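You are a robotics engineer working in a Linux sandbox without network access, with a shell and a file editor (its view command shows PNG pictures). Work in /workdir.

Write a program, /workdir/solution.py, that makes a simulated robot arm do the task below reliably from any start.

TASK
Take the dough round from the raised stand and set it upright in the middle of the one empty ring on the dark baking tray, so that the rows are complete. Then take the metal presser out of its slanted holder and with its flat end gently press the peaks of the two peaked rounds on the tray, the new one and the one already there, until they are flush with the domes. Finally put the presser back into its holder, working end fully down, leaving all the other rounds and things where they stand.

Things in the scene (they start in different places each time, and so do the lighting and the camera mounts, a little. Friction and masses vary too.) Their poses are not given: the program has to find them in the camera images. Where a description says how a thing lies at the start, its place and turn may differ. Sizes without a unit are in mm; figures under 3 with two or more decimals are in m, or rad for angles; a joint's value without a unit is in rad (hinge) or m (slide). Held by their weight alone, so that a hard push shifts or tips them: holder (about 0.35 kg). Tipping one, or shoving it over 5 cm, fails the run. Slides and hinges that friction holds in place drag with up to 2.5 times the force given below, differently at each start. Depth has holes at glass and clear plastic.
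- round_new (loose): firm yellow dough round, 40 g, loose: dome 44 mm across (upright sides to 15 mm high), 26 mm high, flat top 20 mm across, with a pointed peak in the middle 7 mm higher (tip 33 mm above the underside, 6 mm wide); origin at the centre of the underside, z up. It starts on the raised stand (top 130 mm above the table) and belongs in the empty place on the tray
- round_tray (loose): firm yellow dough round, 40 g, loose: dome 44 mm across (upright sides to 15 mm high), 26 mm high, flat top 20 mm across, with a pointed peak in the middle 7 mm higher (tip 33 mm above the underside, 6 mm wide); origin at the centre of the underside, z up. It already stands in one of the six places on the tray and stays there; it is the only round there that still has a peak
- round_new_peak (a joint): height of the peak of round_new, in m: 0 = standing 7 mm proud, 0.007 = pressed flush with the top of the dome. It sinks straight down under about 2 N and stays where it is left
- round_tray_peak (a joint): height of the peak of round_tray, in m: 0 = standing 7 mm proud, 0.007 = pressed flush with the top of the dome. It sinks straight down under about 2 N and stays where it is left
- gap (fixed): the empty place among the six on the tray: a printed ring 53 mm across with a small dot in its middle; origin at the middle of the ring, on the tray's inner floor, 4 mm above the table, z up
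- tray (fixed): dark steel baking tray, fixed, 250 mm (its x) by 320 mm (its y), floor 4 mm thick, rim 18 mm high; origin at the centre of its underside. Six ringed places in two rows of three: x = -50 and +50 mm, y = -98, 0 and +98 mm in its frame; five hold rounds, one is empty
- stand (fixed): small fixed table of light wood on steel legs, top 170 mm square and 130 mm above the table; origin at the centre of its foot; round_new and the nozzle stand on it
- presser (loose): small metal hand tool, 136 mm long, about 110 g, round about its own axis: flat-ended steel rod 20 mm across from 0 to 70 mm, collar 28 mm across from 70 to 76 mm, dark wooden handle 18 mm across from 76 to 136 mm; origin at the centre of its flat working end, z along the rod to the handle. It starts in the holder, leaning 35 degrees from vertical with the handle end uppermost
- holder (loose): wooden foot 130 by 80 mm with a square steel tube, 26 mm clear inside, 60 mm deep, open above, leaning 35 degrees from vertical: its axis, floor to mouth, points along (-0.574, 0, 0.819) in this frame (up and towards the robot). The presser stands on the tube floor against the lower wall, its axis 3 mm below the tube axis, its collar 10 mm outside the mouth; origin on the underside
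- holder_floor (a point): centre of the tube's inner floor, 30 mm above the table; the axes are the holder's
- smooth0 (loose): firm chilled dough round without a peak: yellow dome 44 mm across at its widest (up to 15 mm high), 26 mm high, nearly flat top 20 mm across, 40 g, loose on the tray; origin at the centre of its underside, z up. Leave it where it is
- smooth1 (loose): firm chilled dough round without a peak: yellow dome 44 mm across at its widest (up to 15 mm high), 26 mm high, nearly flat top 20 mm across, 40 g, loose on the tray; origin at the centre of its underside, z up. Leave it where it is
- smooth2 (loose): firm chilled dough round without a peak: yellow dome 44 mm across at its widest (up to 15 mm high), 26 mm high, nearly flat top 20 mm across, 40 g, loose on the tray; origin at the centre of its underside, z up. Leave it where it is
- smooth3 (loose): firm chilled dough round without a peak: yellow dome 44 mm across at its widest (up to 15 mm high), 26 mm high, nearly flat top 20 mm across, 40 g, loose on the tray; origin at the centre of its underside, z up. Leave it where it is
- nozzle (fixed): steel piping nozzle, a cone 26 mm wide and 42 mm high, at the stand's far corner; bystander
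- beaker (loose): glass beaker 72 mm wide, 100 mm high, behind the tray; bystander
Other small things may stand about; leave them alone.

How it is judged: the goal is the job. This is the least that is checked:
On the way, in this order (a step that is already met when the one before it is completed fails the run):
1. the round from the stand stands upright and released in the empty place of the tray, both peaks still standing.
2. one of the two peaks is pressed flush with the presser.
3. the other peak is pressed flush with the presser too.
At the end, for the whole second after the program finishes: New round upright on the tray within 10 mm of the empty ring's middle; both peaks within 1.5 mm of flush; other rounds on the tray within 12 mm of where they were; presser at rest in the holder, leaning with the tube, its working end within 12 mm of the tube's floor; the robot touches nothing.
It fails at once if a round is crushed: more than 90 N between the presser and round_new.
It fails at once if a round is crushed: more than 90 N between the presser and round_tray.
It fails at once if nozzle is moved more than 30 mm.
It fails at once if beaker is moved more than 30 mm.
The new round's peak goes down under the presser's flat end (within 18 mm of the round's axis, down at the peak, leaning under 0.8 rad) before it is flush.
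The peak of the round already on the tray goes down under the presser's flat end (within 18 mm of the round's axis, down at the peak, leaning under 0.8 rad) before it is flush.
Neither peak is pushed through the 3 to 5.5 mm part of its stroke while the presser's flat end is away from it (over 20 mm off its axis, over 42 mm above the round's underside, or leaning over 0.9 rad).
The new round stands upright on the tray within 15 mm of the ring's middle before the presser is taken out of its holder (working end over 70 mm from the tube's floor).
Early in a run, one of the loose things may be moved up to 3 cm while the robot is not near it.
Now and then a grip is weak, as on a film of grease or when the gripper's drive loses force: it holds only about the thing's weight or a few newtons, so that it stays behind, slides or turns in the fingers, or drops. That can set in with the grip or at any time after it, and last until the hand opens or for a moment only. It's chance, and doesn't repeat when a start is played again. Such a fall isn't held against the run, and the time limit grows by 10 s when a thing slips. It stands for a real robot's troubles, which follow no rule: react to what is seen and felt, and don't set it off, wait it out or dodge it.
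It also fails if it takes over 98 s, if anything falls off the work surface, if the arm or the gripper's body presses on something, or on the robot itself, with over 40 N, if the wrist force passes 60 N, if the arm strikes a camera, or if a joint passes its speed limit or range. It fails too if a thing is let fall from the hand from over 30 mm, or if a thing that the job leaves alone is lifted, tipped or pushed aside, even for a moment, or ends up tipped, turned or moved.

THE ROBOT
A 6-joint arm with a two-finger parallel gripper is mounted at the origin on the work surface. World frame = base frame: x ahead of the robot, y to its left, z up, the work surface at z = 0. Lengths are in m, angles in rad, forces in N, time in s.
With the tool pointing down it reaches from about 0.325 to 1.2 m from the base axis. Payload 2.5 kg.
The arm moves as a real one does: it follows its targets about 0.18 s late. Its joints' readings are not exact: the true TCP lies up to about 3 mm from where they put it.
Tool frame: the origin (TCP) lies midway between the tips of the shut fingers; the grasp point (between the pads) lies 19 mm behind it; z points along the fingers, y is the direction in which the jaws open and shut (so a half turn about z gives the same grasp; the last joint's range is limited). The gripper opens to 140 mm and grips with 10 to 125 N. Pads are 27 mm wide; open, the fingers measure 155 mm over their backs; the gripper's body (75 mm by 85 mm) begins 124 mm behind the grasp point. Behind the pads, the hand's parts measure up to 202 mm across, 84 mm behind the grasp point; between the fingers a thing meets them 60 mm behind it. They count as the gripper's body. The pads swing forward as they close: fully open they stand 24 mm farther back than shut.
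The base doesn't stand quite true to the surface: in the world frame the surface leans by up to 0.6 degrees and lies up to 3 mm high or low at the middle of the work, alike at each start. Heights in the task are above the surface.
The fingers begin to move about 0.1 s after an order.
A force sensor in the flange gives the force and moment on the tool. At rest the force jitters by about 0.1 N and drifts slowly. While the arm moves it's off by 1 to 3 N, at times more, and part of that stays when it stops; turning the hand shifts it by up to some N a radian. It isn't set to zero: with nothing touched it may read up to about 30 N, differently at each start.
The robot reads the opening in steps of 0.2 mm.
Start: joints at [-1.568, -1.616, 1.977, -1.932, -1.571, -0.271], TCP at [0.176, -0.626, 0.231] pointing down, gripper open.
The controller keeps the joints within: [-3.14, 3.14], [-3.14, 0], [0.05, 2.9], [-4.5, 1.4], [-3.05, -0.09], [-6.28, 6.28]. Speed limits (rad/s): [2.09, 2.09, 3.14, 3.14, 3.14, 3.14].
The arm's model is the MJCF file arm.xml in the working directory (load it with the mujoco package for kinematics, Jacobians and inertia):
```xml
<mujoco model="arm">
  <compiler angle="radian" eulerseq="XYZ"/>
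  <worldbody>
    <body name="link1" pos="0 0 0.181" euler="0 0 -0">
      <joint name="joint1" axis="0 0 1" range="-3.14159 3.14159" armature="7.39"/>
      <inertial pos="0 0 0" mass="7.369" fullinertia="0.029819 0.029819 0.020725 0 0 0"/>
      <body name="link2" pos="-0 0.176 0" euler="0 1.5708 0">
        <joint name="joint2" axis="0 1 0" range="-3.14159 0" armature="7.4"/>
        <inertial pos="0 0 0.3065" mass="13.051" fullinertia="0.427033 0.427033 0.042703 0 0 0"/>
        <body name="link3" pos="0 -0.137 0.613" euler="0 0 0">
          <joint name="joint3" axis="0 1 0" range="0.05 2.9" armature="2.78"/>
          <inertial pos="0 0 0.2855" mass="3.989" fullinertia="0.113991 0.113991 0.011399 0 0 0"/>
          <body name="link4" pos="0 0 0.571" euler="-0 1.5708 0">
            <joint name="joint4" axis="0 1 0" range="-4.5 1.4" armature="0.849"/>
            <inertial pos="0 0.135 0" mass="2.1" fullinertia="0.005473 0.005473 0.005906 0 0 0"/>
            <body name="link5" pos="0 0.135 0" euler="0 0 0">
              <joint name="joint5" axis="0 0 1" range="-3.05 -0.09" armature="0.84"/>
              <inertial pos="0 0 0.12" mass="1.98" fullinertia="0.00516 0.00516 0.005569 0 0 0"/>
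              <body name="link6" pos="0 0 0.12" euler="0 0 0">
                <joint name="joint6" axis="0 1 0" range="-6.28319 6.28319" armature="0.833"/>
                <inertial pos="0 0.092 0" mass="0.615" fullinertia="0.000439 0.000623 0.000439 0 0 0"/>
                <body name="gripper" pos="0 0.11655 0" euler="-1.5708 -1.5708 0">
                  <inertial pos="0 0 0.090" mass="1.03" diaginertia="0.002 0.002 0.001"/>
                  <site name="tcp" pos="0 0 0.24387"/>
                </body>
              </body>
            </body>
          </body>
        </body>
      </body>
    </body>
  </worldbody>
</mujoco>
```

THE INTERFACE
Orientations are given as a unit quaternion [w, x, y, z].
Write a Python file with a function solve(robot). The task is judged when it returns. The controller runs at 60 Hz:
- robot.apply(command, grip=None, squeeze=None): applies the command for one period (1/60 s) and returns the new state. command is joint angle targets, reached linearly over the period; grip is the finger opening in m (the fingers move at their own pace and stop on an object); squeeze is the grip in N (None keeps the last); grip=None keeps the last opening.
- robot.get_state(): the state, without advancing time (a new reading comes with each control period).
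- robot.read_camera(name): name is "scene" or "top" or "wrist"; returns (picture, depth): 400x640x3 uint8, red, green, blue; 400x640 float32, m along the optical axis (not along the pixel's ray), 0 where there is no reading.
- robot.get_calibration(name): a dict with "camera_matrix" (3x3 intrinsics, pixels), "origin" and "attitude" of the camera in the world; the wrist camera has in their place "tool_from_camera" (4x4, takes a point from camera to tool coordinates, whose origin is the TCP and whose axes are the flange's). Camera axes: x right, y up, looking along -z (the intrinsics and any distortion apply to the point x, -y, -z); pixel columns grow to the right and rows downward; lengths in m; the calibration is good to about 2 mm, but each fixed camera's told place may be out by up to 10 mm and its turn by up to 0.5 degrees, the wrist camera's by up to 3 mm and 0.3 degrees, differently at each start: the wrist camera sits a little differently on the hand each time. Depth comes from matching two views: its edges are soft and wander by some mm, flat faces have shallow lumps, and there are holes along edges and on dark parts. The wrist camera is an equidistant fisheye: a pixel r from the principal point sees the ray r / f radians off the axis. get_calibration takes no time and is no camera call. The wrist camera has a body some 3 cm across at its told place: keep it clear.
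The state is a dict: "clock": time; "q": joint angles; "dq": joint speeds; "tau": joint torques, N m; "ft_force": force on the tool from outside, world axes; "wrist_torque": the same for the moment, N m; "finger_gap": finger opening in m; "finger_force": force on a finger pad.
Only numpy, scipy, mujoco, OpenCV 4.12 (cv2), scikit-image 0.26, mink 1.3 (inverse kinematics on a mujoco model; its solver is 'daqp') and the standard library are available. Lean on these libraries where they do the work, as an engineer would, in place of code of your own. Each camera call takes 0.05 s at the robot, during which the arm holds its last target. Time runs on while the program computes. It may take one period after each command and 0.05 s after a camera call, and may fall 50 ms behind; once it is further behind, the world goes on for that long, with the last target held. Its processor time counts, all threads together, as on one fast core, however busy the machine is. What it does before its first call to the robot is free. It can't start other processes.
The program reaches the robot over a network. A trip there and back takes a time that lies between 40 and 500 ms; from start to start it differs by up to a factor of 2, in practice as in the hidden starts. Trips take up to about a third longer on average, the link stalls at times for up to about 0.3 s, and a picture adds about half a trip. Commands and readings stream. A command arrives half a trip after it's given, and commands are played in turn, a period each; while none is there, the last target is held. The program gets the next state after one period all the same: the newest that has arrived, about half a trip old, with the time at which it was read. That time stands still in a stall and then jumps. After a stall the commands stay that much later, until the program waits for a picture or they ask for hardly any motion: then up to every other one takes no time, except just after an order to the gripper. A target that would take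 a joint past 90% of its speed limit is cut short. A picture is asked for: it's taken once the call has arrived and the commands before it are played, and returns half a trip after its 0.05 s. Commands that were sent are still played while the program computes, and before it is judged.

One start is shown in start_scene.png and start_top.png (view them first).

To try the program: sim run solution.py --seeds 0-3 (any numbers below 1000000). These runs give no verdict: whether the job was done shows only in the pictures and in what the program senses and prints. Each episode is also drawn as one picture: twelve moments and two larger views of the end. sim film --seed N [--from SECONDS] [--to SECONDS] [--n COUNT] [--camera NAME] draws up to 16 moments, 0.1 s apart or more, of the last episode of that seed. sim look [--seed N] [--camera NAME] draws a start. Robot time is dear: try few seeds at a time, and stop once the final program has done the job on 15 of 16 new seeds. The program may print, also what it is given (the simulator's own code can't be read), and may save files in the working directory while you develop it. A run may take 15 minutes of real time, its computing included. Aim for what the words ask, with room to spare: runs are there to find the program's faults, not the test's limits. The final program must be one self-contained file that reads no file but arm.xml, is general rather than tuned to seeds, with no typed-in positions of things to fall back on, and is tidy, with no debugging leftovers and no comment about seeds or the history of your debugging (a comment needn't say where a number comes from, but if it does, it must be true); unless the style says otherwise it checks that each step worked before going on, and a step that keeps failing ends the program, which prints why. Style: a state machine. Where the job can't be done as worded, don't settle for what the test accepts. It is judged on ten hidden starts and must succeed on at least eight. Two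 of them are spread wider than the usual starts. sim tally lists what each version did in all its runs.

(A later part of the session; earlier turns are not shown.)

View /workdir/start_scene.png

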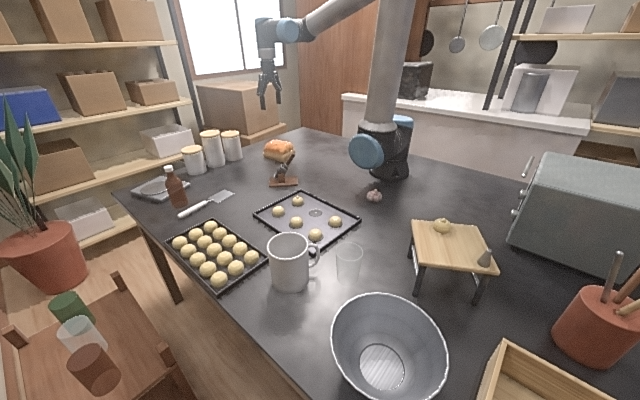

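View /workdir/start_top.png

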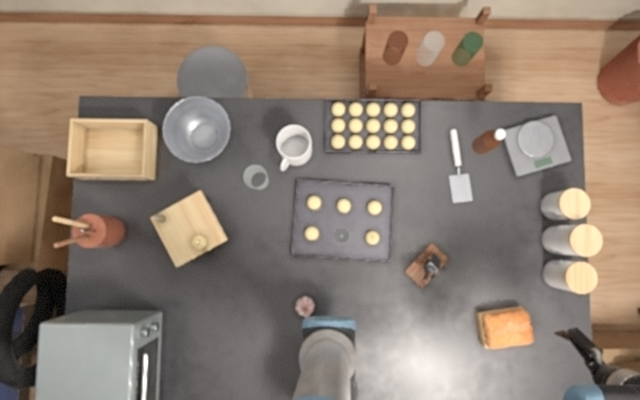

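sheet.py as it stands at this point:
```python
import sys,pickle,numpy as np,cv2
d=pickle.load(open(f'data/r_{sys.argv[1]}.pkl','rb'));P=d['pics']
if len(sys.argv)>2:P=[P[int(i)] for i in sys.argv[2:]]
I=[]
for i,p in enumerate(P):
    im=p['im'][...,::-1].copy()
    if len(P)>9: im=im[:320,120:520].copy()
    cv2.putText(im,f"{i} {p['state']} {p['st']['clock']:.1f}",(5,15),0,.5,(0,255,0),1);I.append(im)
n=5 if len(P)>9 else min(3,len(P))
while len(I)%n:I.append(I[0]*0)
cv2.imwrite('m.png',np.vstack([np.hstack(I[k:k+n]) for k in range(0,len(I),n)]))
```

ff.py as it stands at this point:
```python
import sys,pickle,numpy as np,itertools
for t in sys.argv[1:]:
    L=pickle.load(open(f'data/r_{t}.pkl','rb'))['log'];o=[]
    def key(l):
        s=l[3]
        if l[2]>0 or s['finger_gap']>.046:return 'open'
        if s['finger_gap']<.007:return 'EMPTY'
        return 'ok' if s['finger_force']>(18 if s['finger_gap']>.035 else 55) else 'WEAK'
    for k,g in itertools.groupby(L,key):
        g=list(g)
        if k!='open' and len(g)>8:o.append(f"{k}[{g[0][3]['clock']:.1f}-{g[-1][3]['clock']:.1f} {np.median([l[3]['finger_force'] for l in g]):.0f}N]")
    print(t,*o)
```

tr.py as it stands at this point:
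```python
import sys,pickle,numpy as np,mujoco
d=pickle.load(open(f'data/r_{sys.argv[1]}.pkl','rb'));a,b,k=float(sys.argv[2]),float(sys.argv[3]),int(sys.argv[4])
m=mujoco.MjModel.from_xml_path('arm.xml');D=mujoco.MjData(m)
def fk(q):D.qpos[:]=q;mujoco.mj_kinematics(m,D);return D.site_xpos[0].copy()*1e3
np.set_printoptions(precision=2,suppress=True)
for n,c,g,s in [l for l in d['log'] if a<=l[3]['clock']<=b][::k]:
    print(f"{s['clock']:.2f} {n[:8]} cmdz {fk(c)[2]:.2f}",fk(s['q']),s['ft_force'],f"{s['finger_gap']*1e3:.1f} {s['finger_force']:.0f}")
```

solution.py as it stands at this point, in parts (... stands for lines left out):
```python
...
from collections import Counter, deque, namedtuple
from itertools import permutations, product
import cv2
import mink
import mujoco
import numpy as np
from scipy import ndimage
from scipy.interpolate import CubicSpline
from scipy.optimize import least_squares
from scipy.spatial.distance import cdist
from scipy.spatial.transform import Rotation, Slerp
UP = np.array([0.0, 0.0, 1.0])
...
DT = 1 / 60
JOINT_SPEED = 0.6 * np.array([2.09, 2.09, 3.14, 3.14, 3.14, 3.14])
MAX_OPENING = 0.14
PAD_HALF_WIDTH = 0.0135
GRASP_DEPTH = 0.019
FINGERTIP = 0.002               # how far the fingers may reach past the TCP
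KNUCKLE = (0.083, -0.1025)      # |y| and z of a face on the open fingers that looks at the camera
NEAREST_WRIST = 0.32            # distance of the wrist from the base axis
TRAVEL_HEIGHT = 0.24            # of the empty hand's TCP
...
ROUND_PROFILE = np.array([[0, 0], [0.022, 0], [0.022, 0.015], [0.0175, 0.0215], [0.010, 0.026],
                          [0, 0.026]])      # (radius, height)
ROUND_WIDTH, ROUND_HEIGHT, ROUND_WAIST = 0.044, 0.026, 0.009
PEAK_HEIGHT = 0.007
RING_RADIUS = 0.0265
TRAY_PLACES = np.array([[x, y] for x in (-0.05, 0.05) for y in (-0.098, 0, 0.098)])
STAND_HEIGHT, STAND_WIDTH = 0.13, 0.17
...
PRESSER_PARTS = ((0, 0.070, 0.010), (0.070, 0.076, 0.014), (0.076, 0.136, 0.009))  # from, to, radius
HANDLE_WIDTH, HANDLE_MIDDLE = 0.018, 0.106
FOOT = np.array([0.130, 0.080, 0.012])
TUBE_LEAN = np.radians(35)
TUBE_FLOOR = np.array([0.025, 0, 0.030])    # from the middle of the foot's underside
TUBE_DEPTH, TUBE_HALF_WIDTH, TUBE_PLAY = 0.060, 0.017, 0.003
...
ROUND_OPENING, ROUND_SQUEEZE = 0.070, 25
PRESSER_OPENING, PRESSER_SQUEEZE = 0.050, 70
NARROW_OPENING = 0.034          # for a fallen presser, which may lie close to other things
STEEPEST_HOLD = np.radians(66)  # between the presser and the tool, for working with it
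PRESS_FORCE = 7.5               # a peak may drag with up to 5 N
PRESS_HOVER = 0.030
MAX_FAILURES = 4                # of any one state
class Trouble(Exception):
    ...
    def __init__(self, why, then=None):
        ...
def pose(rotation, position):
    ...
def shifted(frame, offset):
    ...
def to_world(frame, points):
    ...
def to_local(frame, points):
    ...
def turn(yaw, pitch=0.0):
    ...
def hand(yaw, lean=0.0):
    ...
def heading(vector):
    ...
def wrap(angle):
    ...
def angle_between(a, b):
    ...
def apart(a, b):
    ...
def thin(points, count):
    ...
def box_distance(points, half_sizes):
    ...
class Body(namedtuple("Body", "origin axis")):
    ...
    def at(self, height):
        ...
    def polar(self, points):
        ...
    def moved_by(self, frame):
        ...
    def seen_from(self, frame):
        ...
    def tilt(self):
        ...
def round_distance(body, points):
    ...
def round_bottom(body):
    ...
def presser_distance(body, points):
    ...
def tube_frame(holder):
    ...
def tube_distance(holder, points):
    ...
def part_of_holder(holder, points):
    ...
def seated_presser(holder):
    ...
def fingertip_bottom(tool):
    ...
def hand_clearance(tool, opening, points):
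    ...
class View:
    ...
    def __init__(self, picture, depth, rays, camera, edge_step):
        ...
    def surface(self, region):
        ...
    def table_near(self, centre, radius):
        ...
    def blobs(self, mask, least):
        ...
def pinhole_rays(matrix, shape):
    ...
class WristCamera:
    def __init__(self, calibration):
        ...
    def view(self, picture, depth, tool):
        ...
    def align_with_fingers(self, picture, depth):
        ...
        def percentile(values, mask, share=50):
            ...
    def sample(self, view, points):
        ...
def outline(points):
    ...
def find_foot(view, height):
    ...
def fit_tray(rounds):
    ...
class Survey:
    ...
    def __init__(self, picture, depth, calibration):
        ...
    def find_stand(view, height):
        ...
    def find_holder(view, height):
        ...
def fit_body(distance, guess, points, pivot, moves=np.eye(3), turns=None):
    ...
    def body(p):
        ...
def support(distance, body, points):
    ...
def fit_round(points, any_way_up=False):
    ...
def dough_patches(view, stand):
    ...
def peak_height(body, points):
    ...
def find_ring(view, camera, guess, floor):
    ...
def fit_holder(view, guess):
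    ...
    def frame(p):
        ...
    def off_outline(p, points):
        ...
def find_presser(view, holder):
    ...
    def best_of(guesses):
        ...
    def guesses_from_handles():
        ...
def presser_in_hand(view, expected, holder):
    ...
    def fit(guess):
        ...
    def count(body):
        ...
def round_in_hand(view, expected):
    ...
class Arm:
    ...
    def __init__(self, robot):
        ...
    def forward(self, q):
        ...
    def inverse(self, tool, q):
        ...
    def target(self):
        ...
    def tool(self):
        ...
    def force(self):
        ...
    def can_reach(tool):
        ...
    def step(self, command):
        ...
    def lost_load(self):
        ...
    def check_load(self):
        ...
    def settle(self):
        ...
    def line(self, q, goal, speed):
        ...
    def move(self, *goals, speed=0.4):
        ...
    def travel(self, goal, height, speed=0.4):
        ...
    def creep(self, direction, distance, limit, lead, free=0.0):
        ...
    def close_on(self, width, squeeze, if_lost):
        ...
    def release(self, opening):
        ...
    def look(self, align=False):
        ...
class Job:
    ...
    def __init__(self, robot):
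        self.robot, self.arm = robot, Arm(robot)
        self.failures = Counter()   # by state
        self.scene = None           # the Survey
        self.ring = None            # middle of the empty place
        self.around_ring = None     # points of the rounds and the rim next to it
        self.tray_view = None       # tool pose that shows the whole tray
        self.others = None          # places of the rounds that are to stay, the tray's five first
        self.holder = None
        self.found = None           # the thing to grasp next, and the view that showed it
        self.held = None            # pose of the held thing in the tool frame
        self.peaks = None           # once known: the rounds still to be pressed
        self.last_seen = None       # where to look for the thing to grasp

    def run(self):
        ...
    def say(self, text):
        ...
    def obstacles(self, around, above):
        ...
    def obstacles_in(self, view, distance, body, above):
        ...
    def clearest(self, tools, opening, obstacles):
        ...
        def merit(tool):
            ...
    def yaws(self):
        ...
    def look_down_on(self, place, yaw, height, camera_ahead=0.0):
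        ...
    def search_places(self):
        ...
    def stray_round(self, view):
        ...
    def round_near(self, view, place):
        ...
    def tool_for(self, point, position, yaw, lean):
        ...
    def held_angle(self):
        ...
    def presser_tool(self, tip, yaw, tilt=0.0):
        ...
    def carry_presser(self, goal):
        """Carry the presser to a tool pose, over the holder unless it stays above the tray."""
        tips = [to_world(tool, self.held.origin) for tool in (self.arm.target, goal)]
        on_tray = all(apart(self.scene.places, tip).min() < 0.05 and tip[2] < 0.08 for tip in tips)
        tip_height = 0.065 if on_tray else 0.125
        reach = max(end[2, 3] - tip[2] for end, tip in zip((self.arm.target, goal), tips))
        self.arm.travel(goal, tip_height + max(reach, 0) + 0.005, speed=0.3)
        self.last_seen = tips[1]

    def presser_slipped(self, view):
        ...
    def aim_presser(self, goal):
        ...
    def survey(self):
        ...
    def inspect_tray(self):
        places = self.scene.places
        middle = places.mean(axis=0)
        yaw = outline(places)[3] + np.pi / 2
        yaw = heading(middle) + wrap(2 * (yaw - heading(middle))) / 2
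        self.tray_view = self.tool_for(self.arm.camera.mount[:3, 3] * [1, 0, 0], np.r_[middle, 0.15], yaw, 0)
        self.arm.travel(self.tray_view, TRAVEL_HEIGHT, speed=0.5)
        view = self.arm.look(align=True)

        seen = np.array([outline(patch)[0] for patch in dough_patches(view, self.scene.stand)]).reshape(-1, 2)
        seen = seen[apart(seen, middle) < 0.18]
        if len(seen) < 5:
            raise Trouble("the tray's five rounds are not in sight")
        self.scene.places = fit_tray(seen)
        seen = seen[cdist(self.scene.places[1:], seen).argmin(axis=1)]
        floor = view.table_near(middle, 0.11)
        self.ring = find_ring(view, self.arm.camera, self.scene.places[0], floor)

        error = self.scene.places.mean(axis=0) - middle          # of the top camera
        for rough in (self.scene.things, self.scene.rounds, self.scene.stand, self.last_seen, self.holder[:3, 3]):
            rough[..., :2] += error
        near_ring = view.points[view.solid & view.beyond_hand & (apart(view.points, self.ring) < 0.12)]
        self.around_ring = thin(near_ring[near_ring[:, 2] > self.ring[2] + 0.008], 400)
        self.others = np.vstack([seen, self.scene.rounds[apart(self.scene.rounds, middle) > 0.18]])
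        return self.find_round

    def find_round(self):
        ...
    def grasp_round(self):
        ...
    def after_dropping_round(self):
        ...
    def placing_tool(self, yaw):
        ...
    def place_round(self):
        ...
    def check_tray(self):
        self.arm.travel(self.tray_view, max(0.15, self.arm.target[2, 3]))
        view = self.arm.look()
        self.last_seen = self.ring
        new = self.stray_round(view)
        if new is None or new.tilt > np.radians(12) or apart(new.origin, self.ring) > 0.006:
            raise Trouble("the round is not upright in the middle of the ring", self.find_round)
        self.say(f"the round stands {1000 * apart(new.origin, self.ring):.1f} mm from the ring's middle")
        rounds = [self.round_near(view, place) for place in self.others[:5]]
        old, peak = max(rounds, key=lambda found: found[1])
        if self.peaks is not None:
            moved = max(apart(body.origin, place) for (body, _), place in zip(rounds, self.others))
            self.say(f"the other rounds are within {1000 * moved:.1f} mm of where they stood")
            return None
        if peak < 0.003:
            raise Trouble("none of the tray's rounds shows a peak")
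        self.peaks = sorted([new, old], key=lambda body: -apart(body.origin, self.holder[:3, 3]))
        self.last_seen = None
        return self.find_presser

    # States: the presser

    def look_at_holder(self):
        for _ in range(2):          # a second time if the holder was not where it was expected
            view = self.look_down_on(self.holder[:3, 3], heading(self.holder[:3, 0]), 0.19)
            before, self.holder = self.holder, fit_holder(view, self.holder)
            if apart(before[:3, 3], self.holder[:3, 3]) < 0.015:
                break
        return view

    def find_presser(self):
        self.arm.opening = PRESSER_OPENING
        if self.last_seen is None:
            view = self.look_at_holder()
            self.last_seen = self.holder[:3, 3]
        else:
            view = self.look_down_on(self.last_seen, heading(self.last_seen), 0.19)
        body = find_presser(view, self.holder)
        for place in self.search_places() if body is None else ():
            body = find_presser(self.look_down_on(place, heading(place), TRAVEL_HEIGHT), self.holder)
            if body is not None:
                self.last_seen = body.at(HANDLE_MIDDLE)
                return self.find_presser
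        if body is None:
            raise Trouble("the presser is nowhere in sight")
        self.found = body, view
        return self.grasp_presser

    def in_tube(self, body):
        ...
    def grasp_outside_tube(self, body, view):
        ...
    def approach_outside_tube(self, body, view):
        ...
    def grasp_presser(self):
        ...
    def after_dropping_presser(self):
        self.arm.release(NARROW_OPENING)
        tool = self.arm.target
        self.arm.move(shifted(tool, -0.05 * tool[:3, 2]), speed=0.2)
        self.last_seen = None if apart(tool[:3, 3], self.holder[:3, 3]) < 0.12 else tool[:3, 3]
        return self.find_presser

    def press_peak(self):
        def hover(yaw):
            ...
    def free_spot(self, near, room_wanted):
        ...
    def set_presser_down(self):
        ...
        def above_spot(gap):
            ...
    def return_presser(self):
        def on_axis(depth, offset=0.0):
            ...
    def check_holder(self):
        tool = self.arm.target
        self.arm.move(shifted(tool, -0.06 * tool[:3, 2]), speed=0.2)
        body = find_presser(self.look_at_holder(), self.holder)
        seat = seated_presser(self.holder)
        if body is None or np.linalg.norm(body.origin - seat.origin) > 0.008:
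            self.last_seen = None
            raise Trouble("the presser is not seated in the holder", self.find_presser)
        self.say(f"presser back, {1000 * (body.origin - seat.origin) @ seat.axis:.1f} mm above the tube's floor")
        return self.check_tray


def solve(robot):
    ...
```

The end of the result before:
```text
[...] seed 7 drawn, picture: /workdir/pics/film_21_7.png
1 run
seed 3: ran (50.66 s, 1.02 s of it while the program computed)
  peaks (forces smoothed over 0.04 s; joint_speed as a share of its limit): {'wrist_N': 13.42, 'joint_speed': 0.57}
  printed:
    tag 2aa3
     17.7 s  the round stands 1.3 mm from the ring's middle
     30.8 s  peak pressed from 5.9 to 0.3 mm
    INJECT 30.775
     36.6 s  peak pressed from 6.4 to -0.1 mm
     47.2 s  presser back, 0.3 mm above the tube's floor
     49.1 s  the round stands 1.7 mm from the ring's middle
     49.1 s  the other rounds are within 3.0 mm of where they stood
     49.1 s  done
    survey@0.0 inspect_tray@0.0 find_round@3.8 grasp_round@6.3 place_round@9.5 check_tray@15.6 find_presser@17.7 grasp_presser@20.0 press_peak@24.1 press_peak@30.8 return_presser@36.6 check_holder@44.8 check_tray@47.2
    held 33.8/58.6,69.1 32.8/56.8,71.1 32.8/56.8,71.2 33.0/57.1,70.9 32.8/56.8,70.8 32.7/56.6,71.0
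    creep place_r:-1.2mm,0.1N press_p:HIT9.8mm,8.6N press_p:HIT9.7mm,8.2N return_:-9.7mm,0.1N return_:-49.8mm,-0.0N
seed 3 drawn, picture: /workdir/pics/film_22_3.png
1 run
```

```bash
cd /workdir; python - <<'E'
s=open('solution.py').read()
def rep(a,b):
    global s
    assert s.count(a)==1,a
    s=s.replace(a,b)
rep('''        seen = np.array([outline(patch)[0] for patch in dough_patches(view, self.scene.stand)]).reshape(-1, 2)
        seen = seen[apart(seen, middle) < 0.18]
''','''        fits = [fit_round(patch) for patch in dough_patches(view, self.scene.stand)
                if apart(patch.mean(axis=0), middle) < 0.18]
        seen = np.array([body.origin[:2] for body in fits if body is not None])
''')
open('solution.py','w').write(s)
E
python sheet.py b001; python ff.py b001 2aa3; python tr.py 2aa3 31 45 100; sed -i 's/0.0172/0.01765/' hook_D.py; cat solution.py devtail.py hook_D.py > dev_D.py; sim run dev_D.py --seeds 3
```

View /workdir/m.png

```text
b001 ok[9.1-15.7 25N] ok[22.9-23.2 68N] WEAK[23.2-23.6 6N] ok[23.6-26.6 72N] WEAK[30.8-30.9 0N] ok[30.9-48.4 68N] ok[48.6-48.7 68N] WEAK[48.8-48.9 0N] EMPTY[48.9-49.3 0N] WEAK[60.2-60.5 0N] ok[60.7-67.1 70N] WEAK[76.7-77.0 0N] ok[77.0-87.7 70N]
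2aa3 ok[8.1-14.6 25N] ok[22.0-22.2 68N] WEAK[22.2-24.2 21N] ok[24.2-30.5 72N]
31.00 press_pe cmdz 155.76 [481.07  39.98 148.34] [ 3.51  0.03 -1.22] 15.1 72
32.91 press_pe cmdz 129.25 [479.67 -58.84 145.25] [3.25 0.05 0.12] 17.2 14
34.57 press_pe cmdz 118.65 [478.06 -59.17 119.85] [3.15 0.61 3.86] 17.2 14
36.22 press_pe cmdz 147.59 [478.12 -59.18 146.25] [ 3.06  0.3  -0.73] 17.2 14
38.23 return_p cmdz 156.45 [ 438.99 -257.74  219.47] [ 1.9  -1.35  0.22] 17.2 14
40.20 return_p cmdz 146.14 [ 437.84 -289.73  146.19] [ 2.86 -0.12 -0.47] 17.2 14
41.87 return_p cmdz 138.03 [ 442.23 -291.39  139.53] [ 3.58  0.15 -0.35] 17.2 14
43.54 return_p cmdz 100.55 [ 463.2  -299.36  107.5 ] [ 3.78  0.8  -0.77] 17.2 14
seed 3: ran (50.51 s, 0.95 s of it while the program computed)
  peaks (forces smoothed over 0.04 s; joint_speed as a share of its limit): {'wrist_N': 13.45, 'joint_speed': 0.57}
  printed:
    tag 7ef0
     17.7 s  the round stands 1.2 mm from the ring's middle
     30.7 s  peak pressed from 6.3 to 0.2 mm
    INJECT 30.6583
     36.5 s  peak pressed from 6.9 to 0.2 mm
     47.1 s  presser back, 0.6 mm above the tube's floor
     49.0 s  the round stands 1.3 mm from the ring's middle
     49.0 s  the other rounds are within 0.5 mm of where they stood
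     49.0 s  done
    survey@0.0 inspect_tray@0.0 find_round@3.8 grasp_round@6.3 place_round@9.5 check_tray@15.6 find_presser@17.7 grasp_presser@20.0 press_peak@24.1 press_peak@30.7 return_presser@36.5 check_holder@44.7 check_tray@47.1
    held 34.5/60.3,68.0 34.5/60.5,68.0 34.7/61.0,68.0 34.5/60.4,67.8 34.4/60.2,67.8 34.5/60.3,67.5
    creep place_r:-1.2mm,0.1N press_p:HIT9.9mm,8.4N press_p:HIT9.6mm,8.4N return_:-9.7mm,0.0N return_:-49.7mm,-0.2N
seed 3 drawn, picture: /workdir/pics/film_23_3.png
1 run
```

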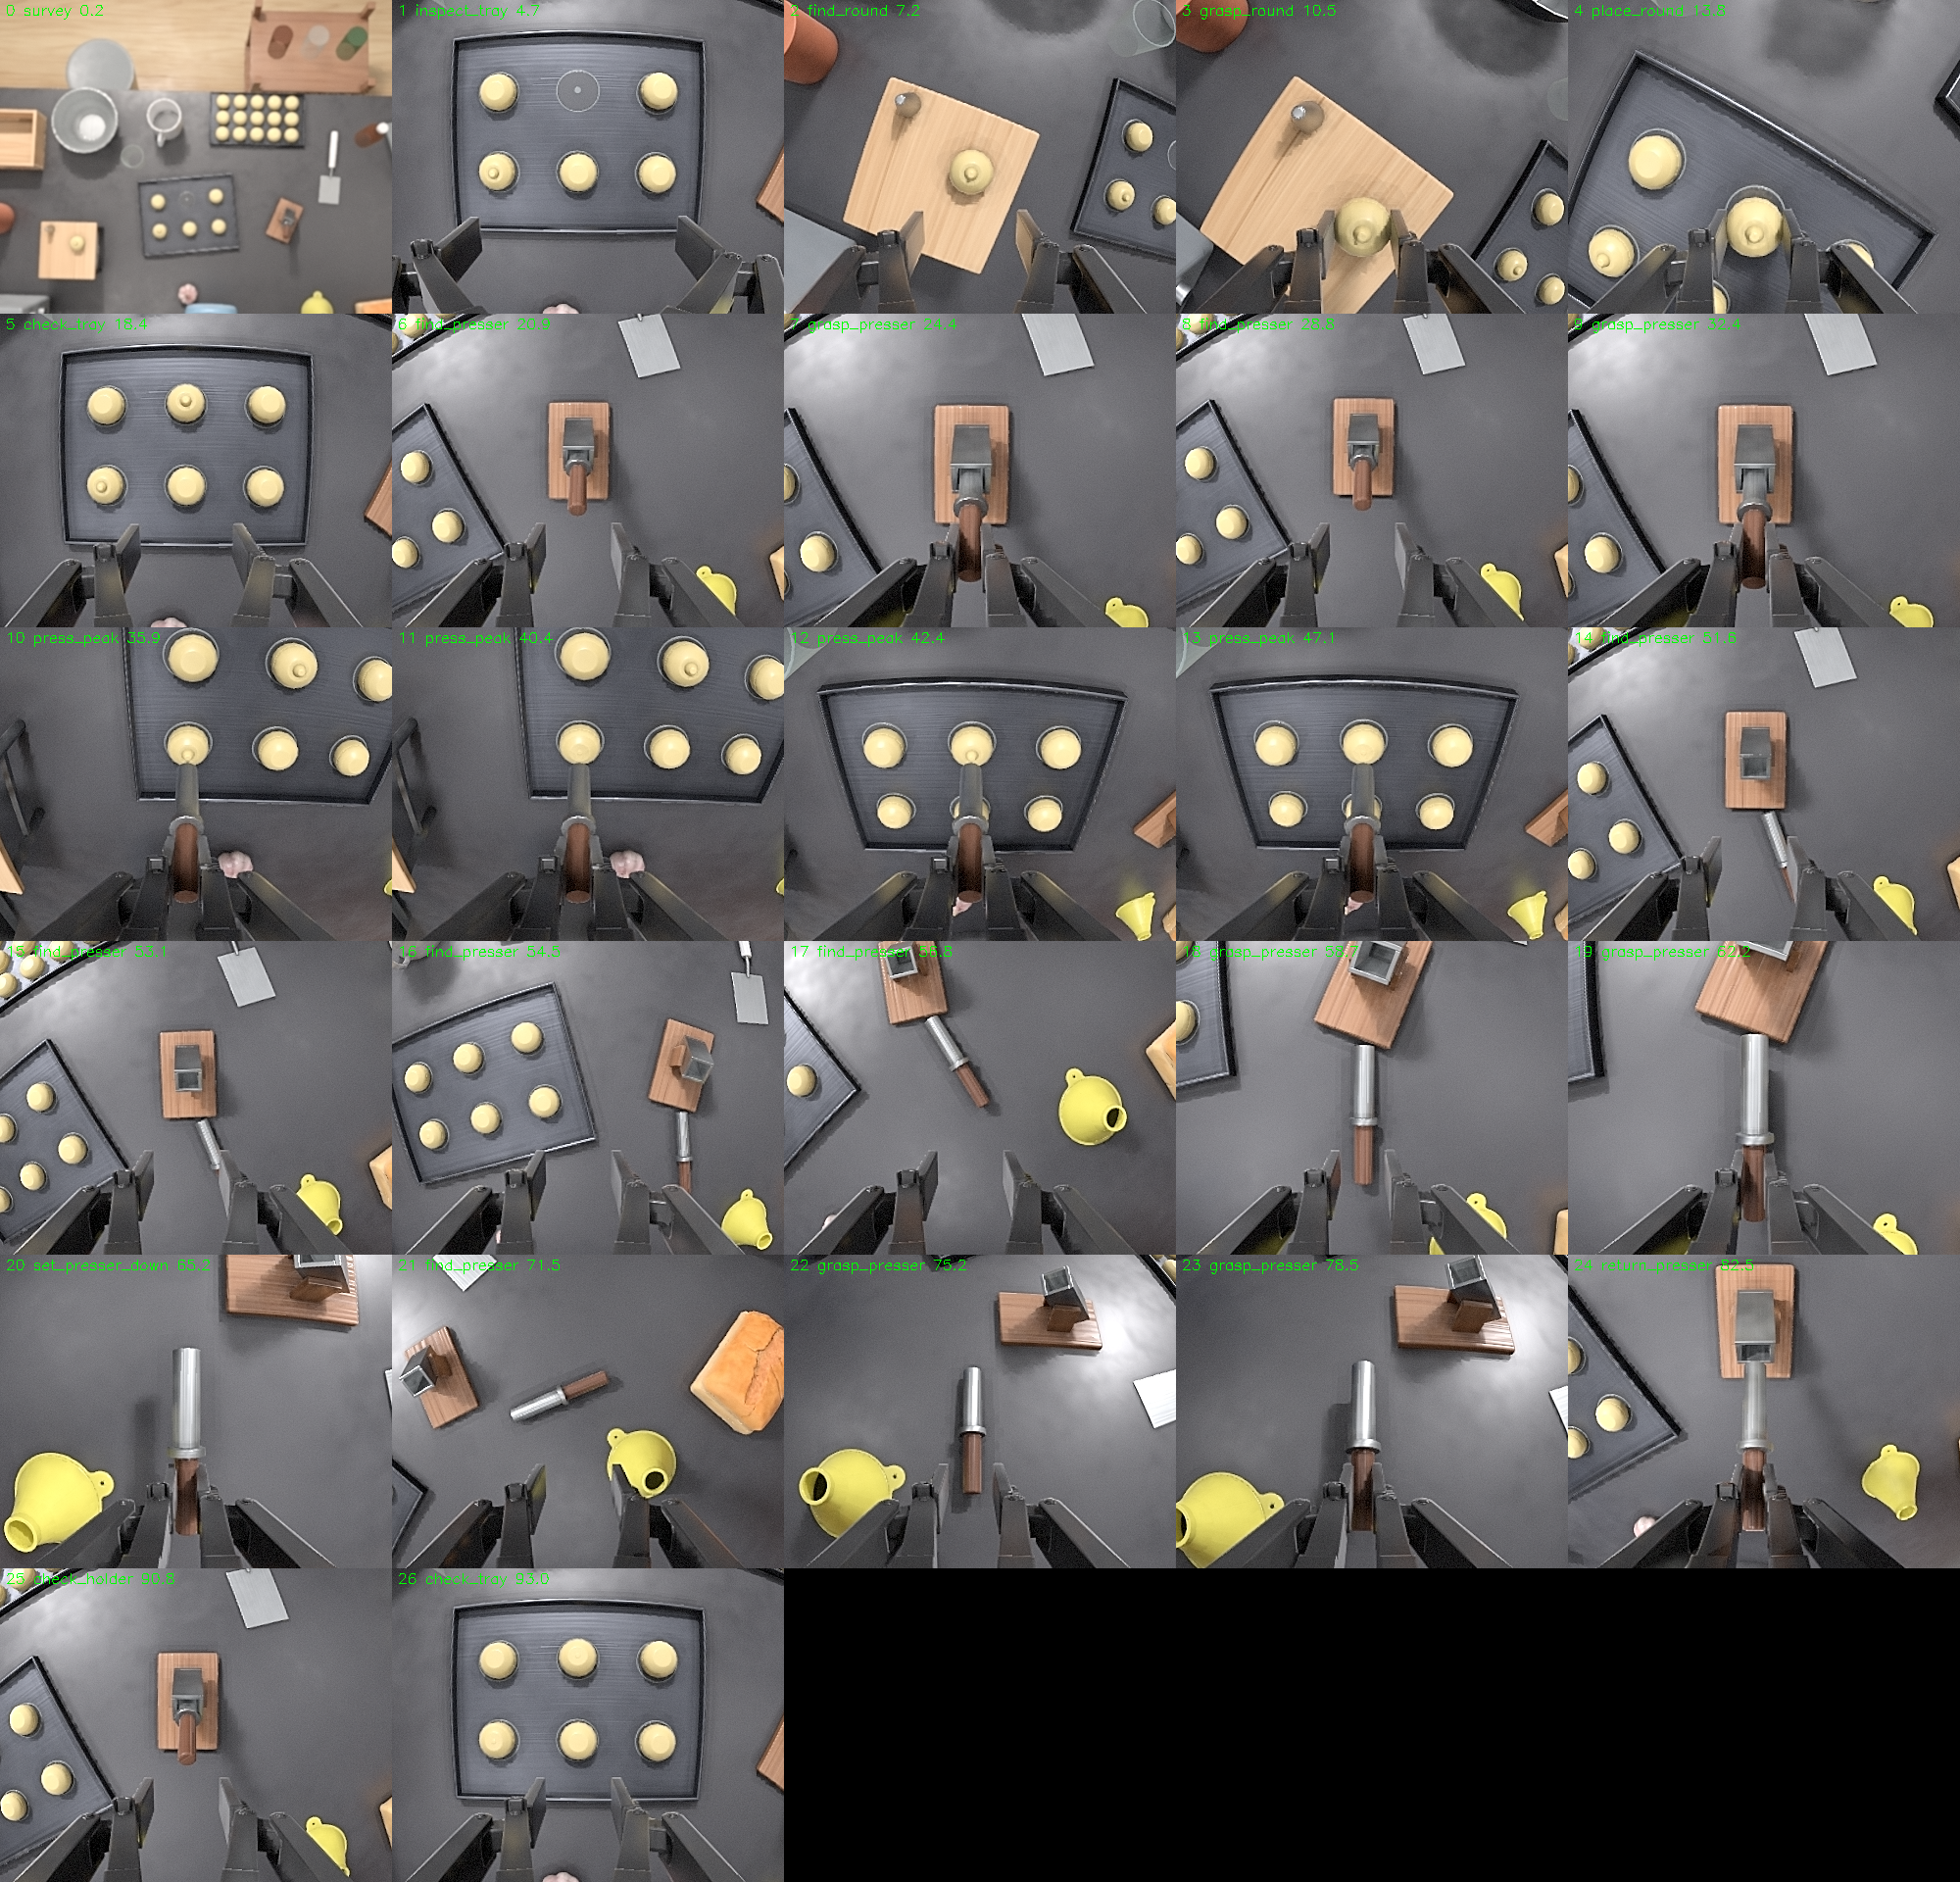

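```bash
cd /workdir; python - <<'E'
s=open('solution.py').read()
def rep(a,b):
    global s
    assert s.count(a)==1,a
    s=s.replace(a,b)
a=s.index("    def look_at_holder(");b=s.index("        body = find_presser(view, self.holder)\n        for place")
s=s[:a]+'''    def look_for_presser(self, place):
        """Look down on a place; if the holder is there, measure it anew."""
        if apart(place, self.holder[:3, 3]) > 0.12:
            return self.look_down_on(place, heading(place), 0.19)
        view = self.look_down_on(place, heading(self.holder[:3, 0]), 0.19)
        self.holder = fit_holder(view, self.holder)
        return view

    def find_presser(self):
        self.arm.opening = PRESSER_OPENING
        view = self.look_for_presser(self.last_seen)
'''+s[b:]
rep('''        self.last_seen = None
        return self.find_presser''','''        self.last_seen = self.holder[:3, 3]
        return self.find_presser''')
rep("        self.last_seen = None if apart(tool[:3, 3], self.holder[:3, 3]) < 0.12 else tool[:3, 3]\n","        self.last_seen = tool[:3, 3]\n")
rep("        body = find_presser(self.look_at_holder(), self.holder)\n","        self.last_seen = self.holder[:3, 3]\n        view = self.look_for_presser(self.last_seen)\n        body = find_presser(view, self.holder)\n")
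rep('''            self.last_seen = None
            raise Trouble("the presser is not seated''','''            raise Trouble("the presser is not seated''')
rep("        self.last_seen = tips[1]\n","")
open('solution.py','w').write(s)
E
. mk.sh
cat > hook_D.py <<'E'
_h=dict(n=0,k=0)
def _hook(s,grip,squeeze):
    a=s.job.arm
    if _h['n']==0 and s.name=='return_presser' and apart(a.target[:3,3],s.job.holder[:3,3])<.13: _h['n']=1; print('INJECT',a.state['clock'])
    if _h['n']==1:
        if grip>0: _h['n']=2
        else: return 0.0179,10
    return grip,squeeze
E
cat solution.py devtail.py hook_D.py > dev_D.py
cat > hook_E.py <<'E'
_h=dict(n=0)
_pr=Job.place_round
def _place(self):
    if _h['n']==0:
        _h['n']=1; spot=self.free_spot(self.scene.stand,0.1); print('INJECT tipped at',spot)
        yaw=heading(spot)
        t=self.tool_for(self.held.at(ROUND_WAIST),spot+0.034*UP,yaw,np.radians(65))
        self.arm.travel(t,0.25,speed=0.25); self.arm.release(0.07); self.arm.move(shifted(t,0.1*UP)); self.last_seen=spot
        return self.find_round
    return _pr(self)
Job.place_round=_place
_ct=Job.check_tray
Job.check_tray=lambda self:(_ct(self),None)[1]
E
cat solution.py devtail.py hook_E.py > dev_E.py
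sim run dev_D.py --seeds 9;  sim run dev_E.py --seeds 3
```

```text
seed 9: ran (58.71 s, 0.86 s of it while the program computed)
  peaks (forces smoothed over 0.04 s; joint_speed as a share of its limit): {'wrist_N': 14.72, 'joint_speed': 0.56}
  printed:
    tag a8ab
     18.8 s  the round stands 0.7 mm from the ring's middle
     34.5 s  peak pressed from 6.9 to 0.5 mm
     41.5 s  peak pressed from 6.8 to 0.7 mm
    INJECT 42.6167
     44.4 s  the presser has moved in the hand
     54.4 s  presser back, 0.4 mm above the tube's floor
     57.1 s  the round stands 0.4 mm from the ring's middle
     57.1 s  the other rounds are within 0.4 mm of where they stood
     57.1 s  done
    survey@0.0 inspect_tray@0.0 find_round@4.3 grasp_round@7.0 place_round@10.4 check_tray@16.9 find_presser@18.8 grasp_presser@21.9 press_peak@26.4 press_peak@34.5 return_presser@41.5 check_holder@52.2 check_tray@54.4
    held 34.6/59.9,68.4 34.6/59.9,68.3 34.7/60.0,68.1 34.7/60.2,68.2 34.7/60.1,68.3 23.6/41.6,79.9 23.7/41.7,79.8
    creep place_r:-1.2mm,0.0N press_p:HIT10.2mm,8.1N press_p:HIT10.1mm,8.5N return_:-9.7mm,-0.1N return_:-49.7mm,-0.2N
seed 9 drawn, picture: /workdir/pics/film_24_9.png
1 run
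seed 3: stopped at 24.72 s: the force at the wrist passed 60 N (24.72 s, 0.48 s of it while the program computed)
  peaks (forces smoothed over 0.04 s; joint_speed as a share of its limit): {'wrist_N': 61.09, 'joint_speed': 0.58}
  printed:
    tag 1b44
    INJECT tipped at [ 0.5608  0.4335 -0.    ]
     20.9 s  grasp_round: the fingers closed to 0 mm, not 44
seed 3 drawn, picture: /workdir/pics/film_25_3.png
1 run
```

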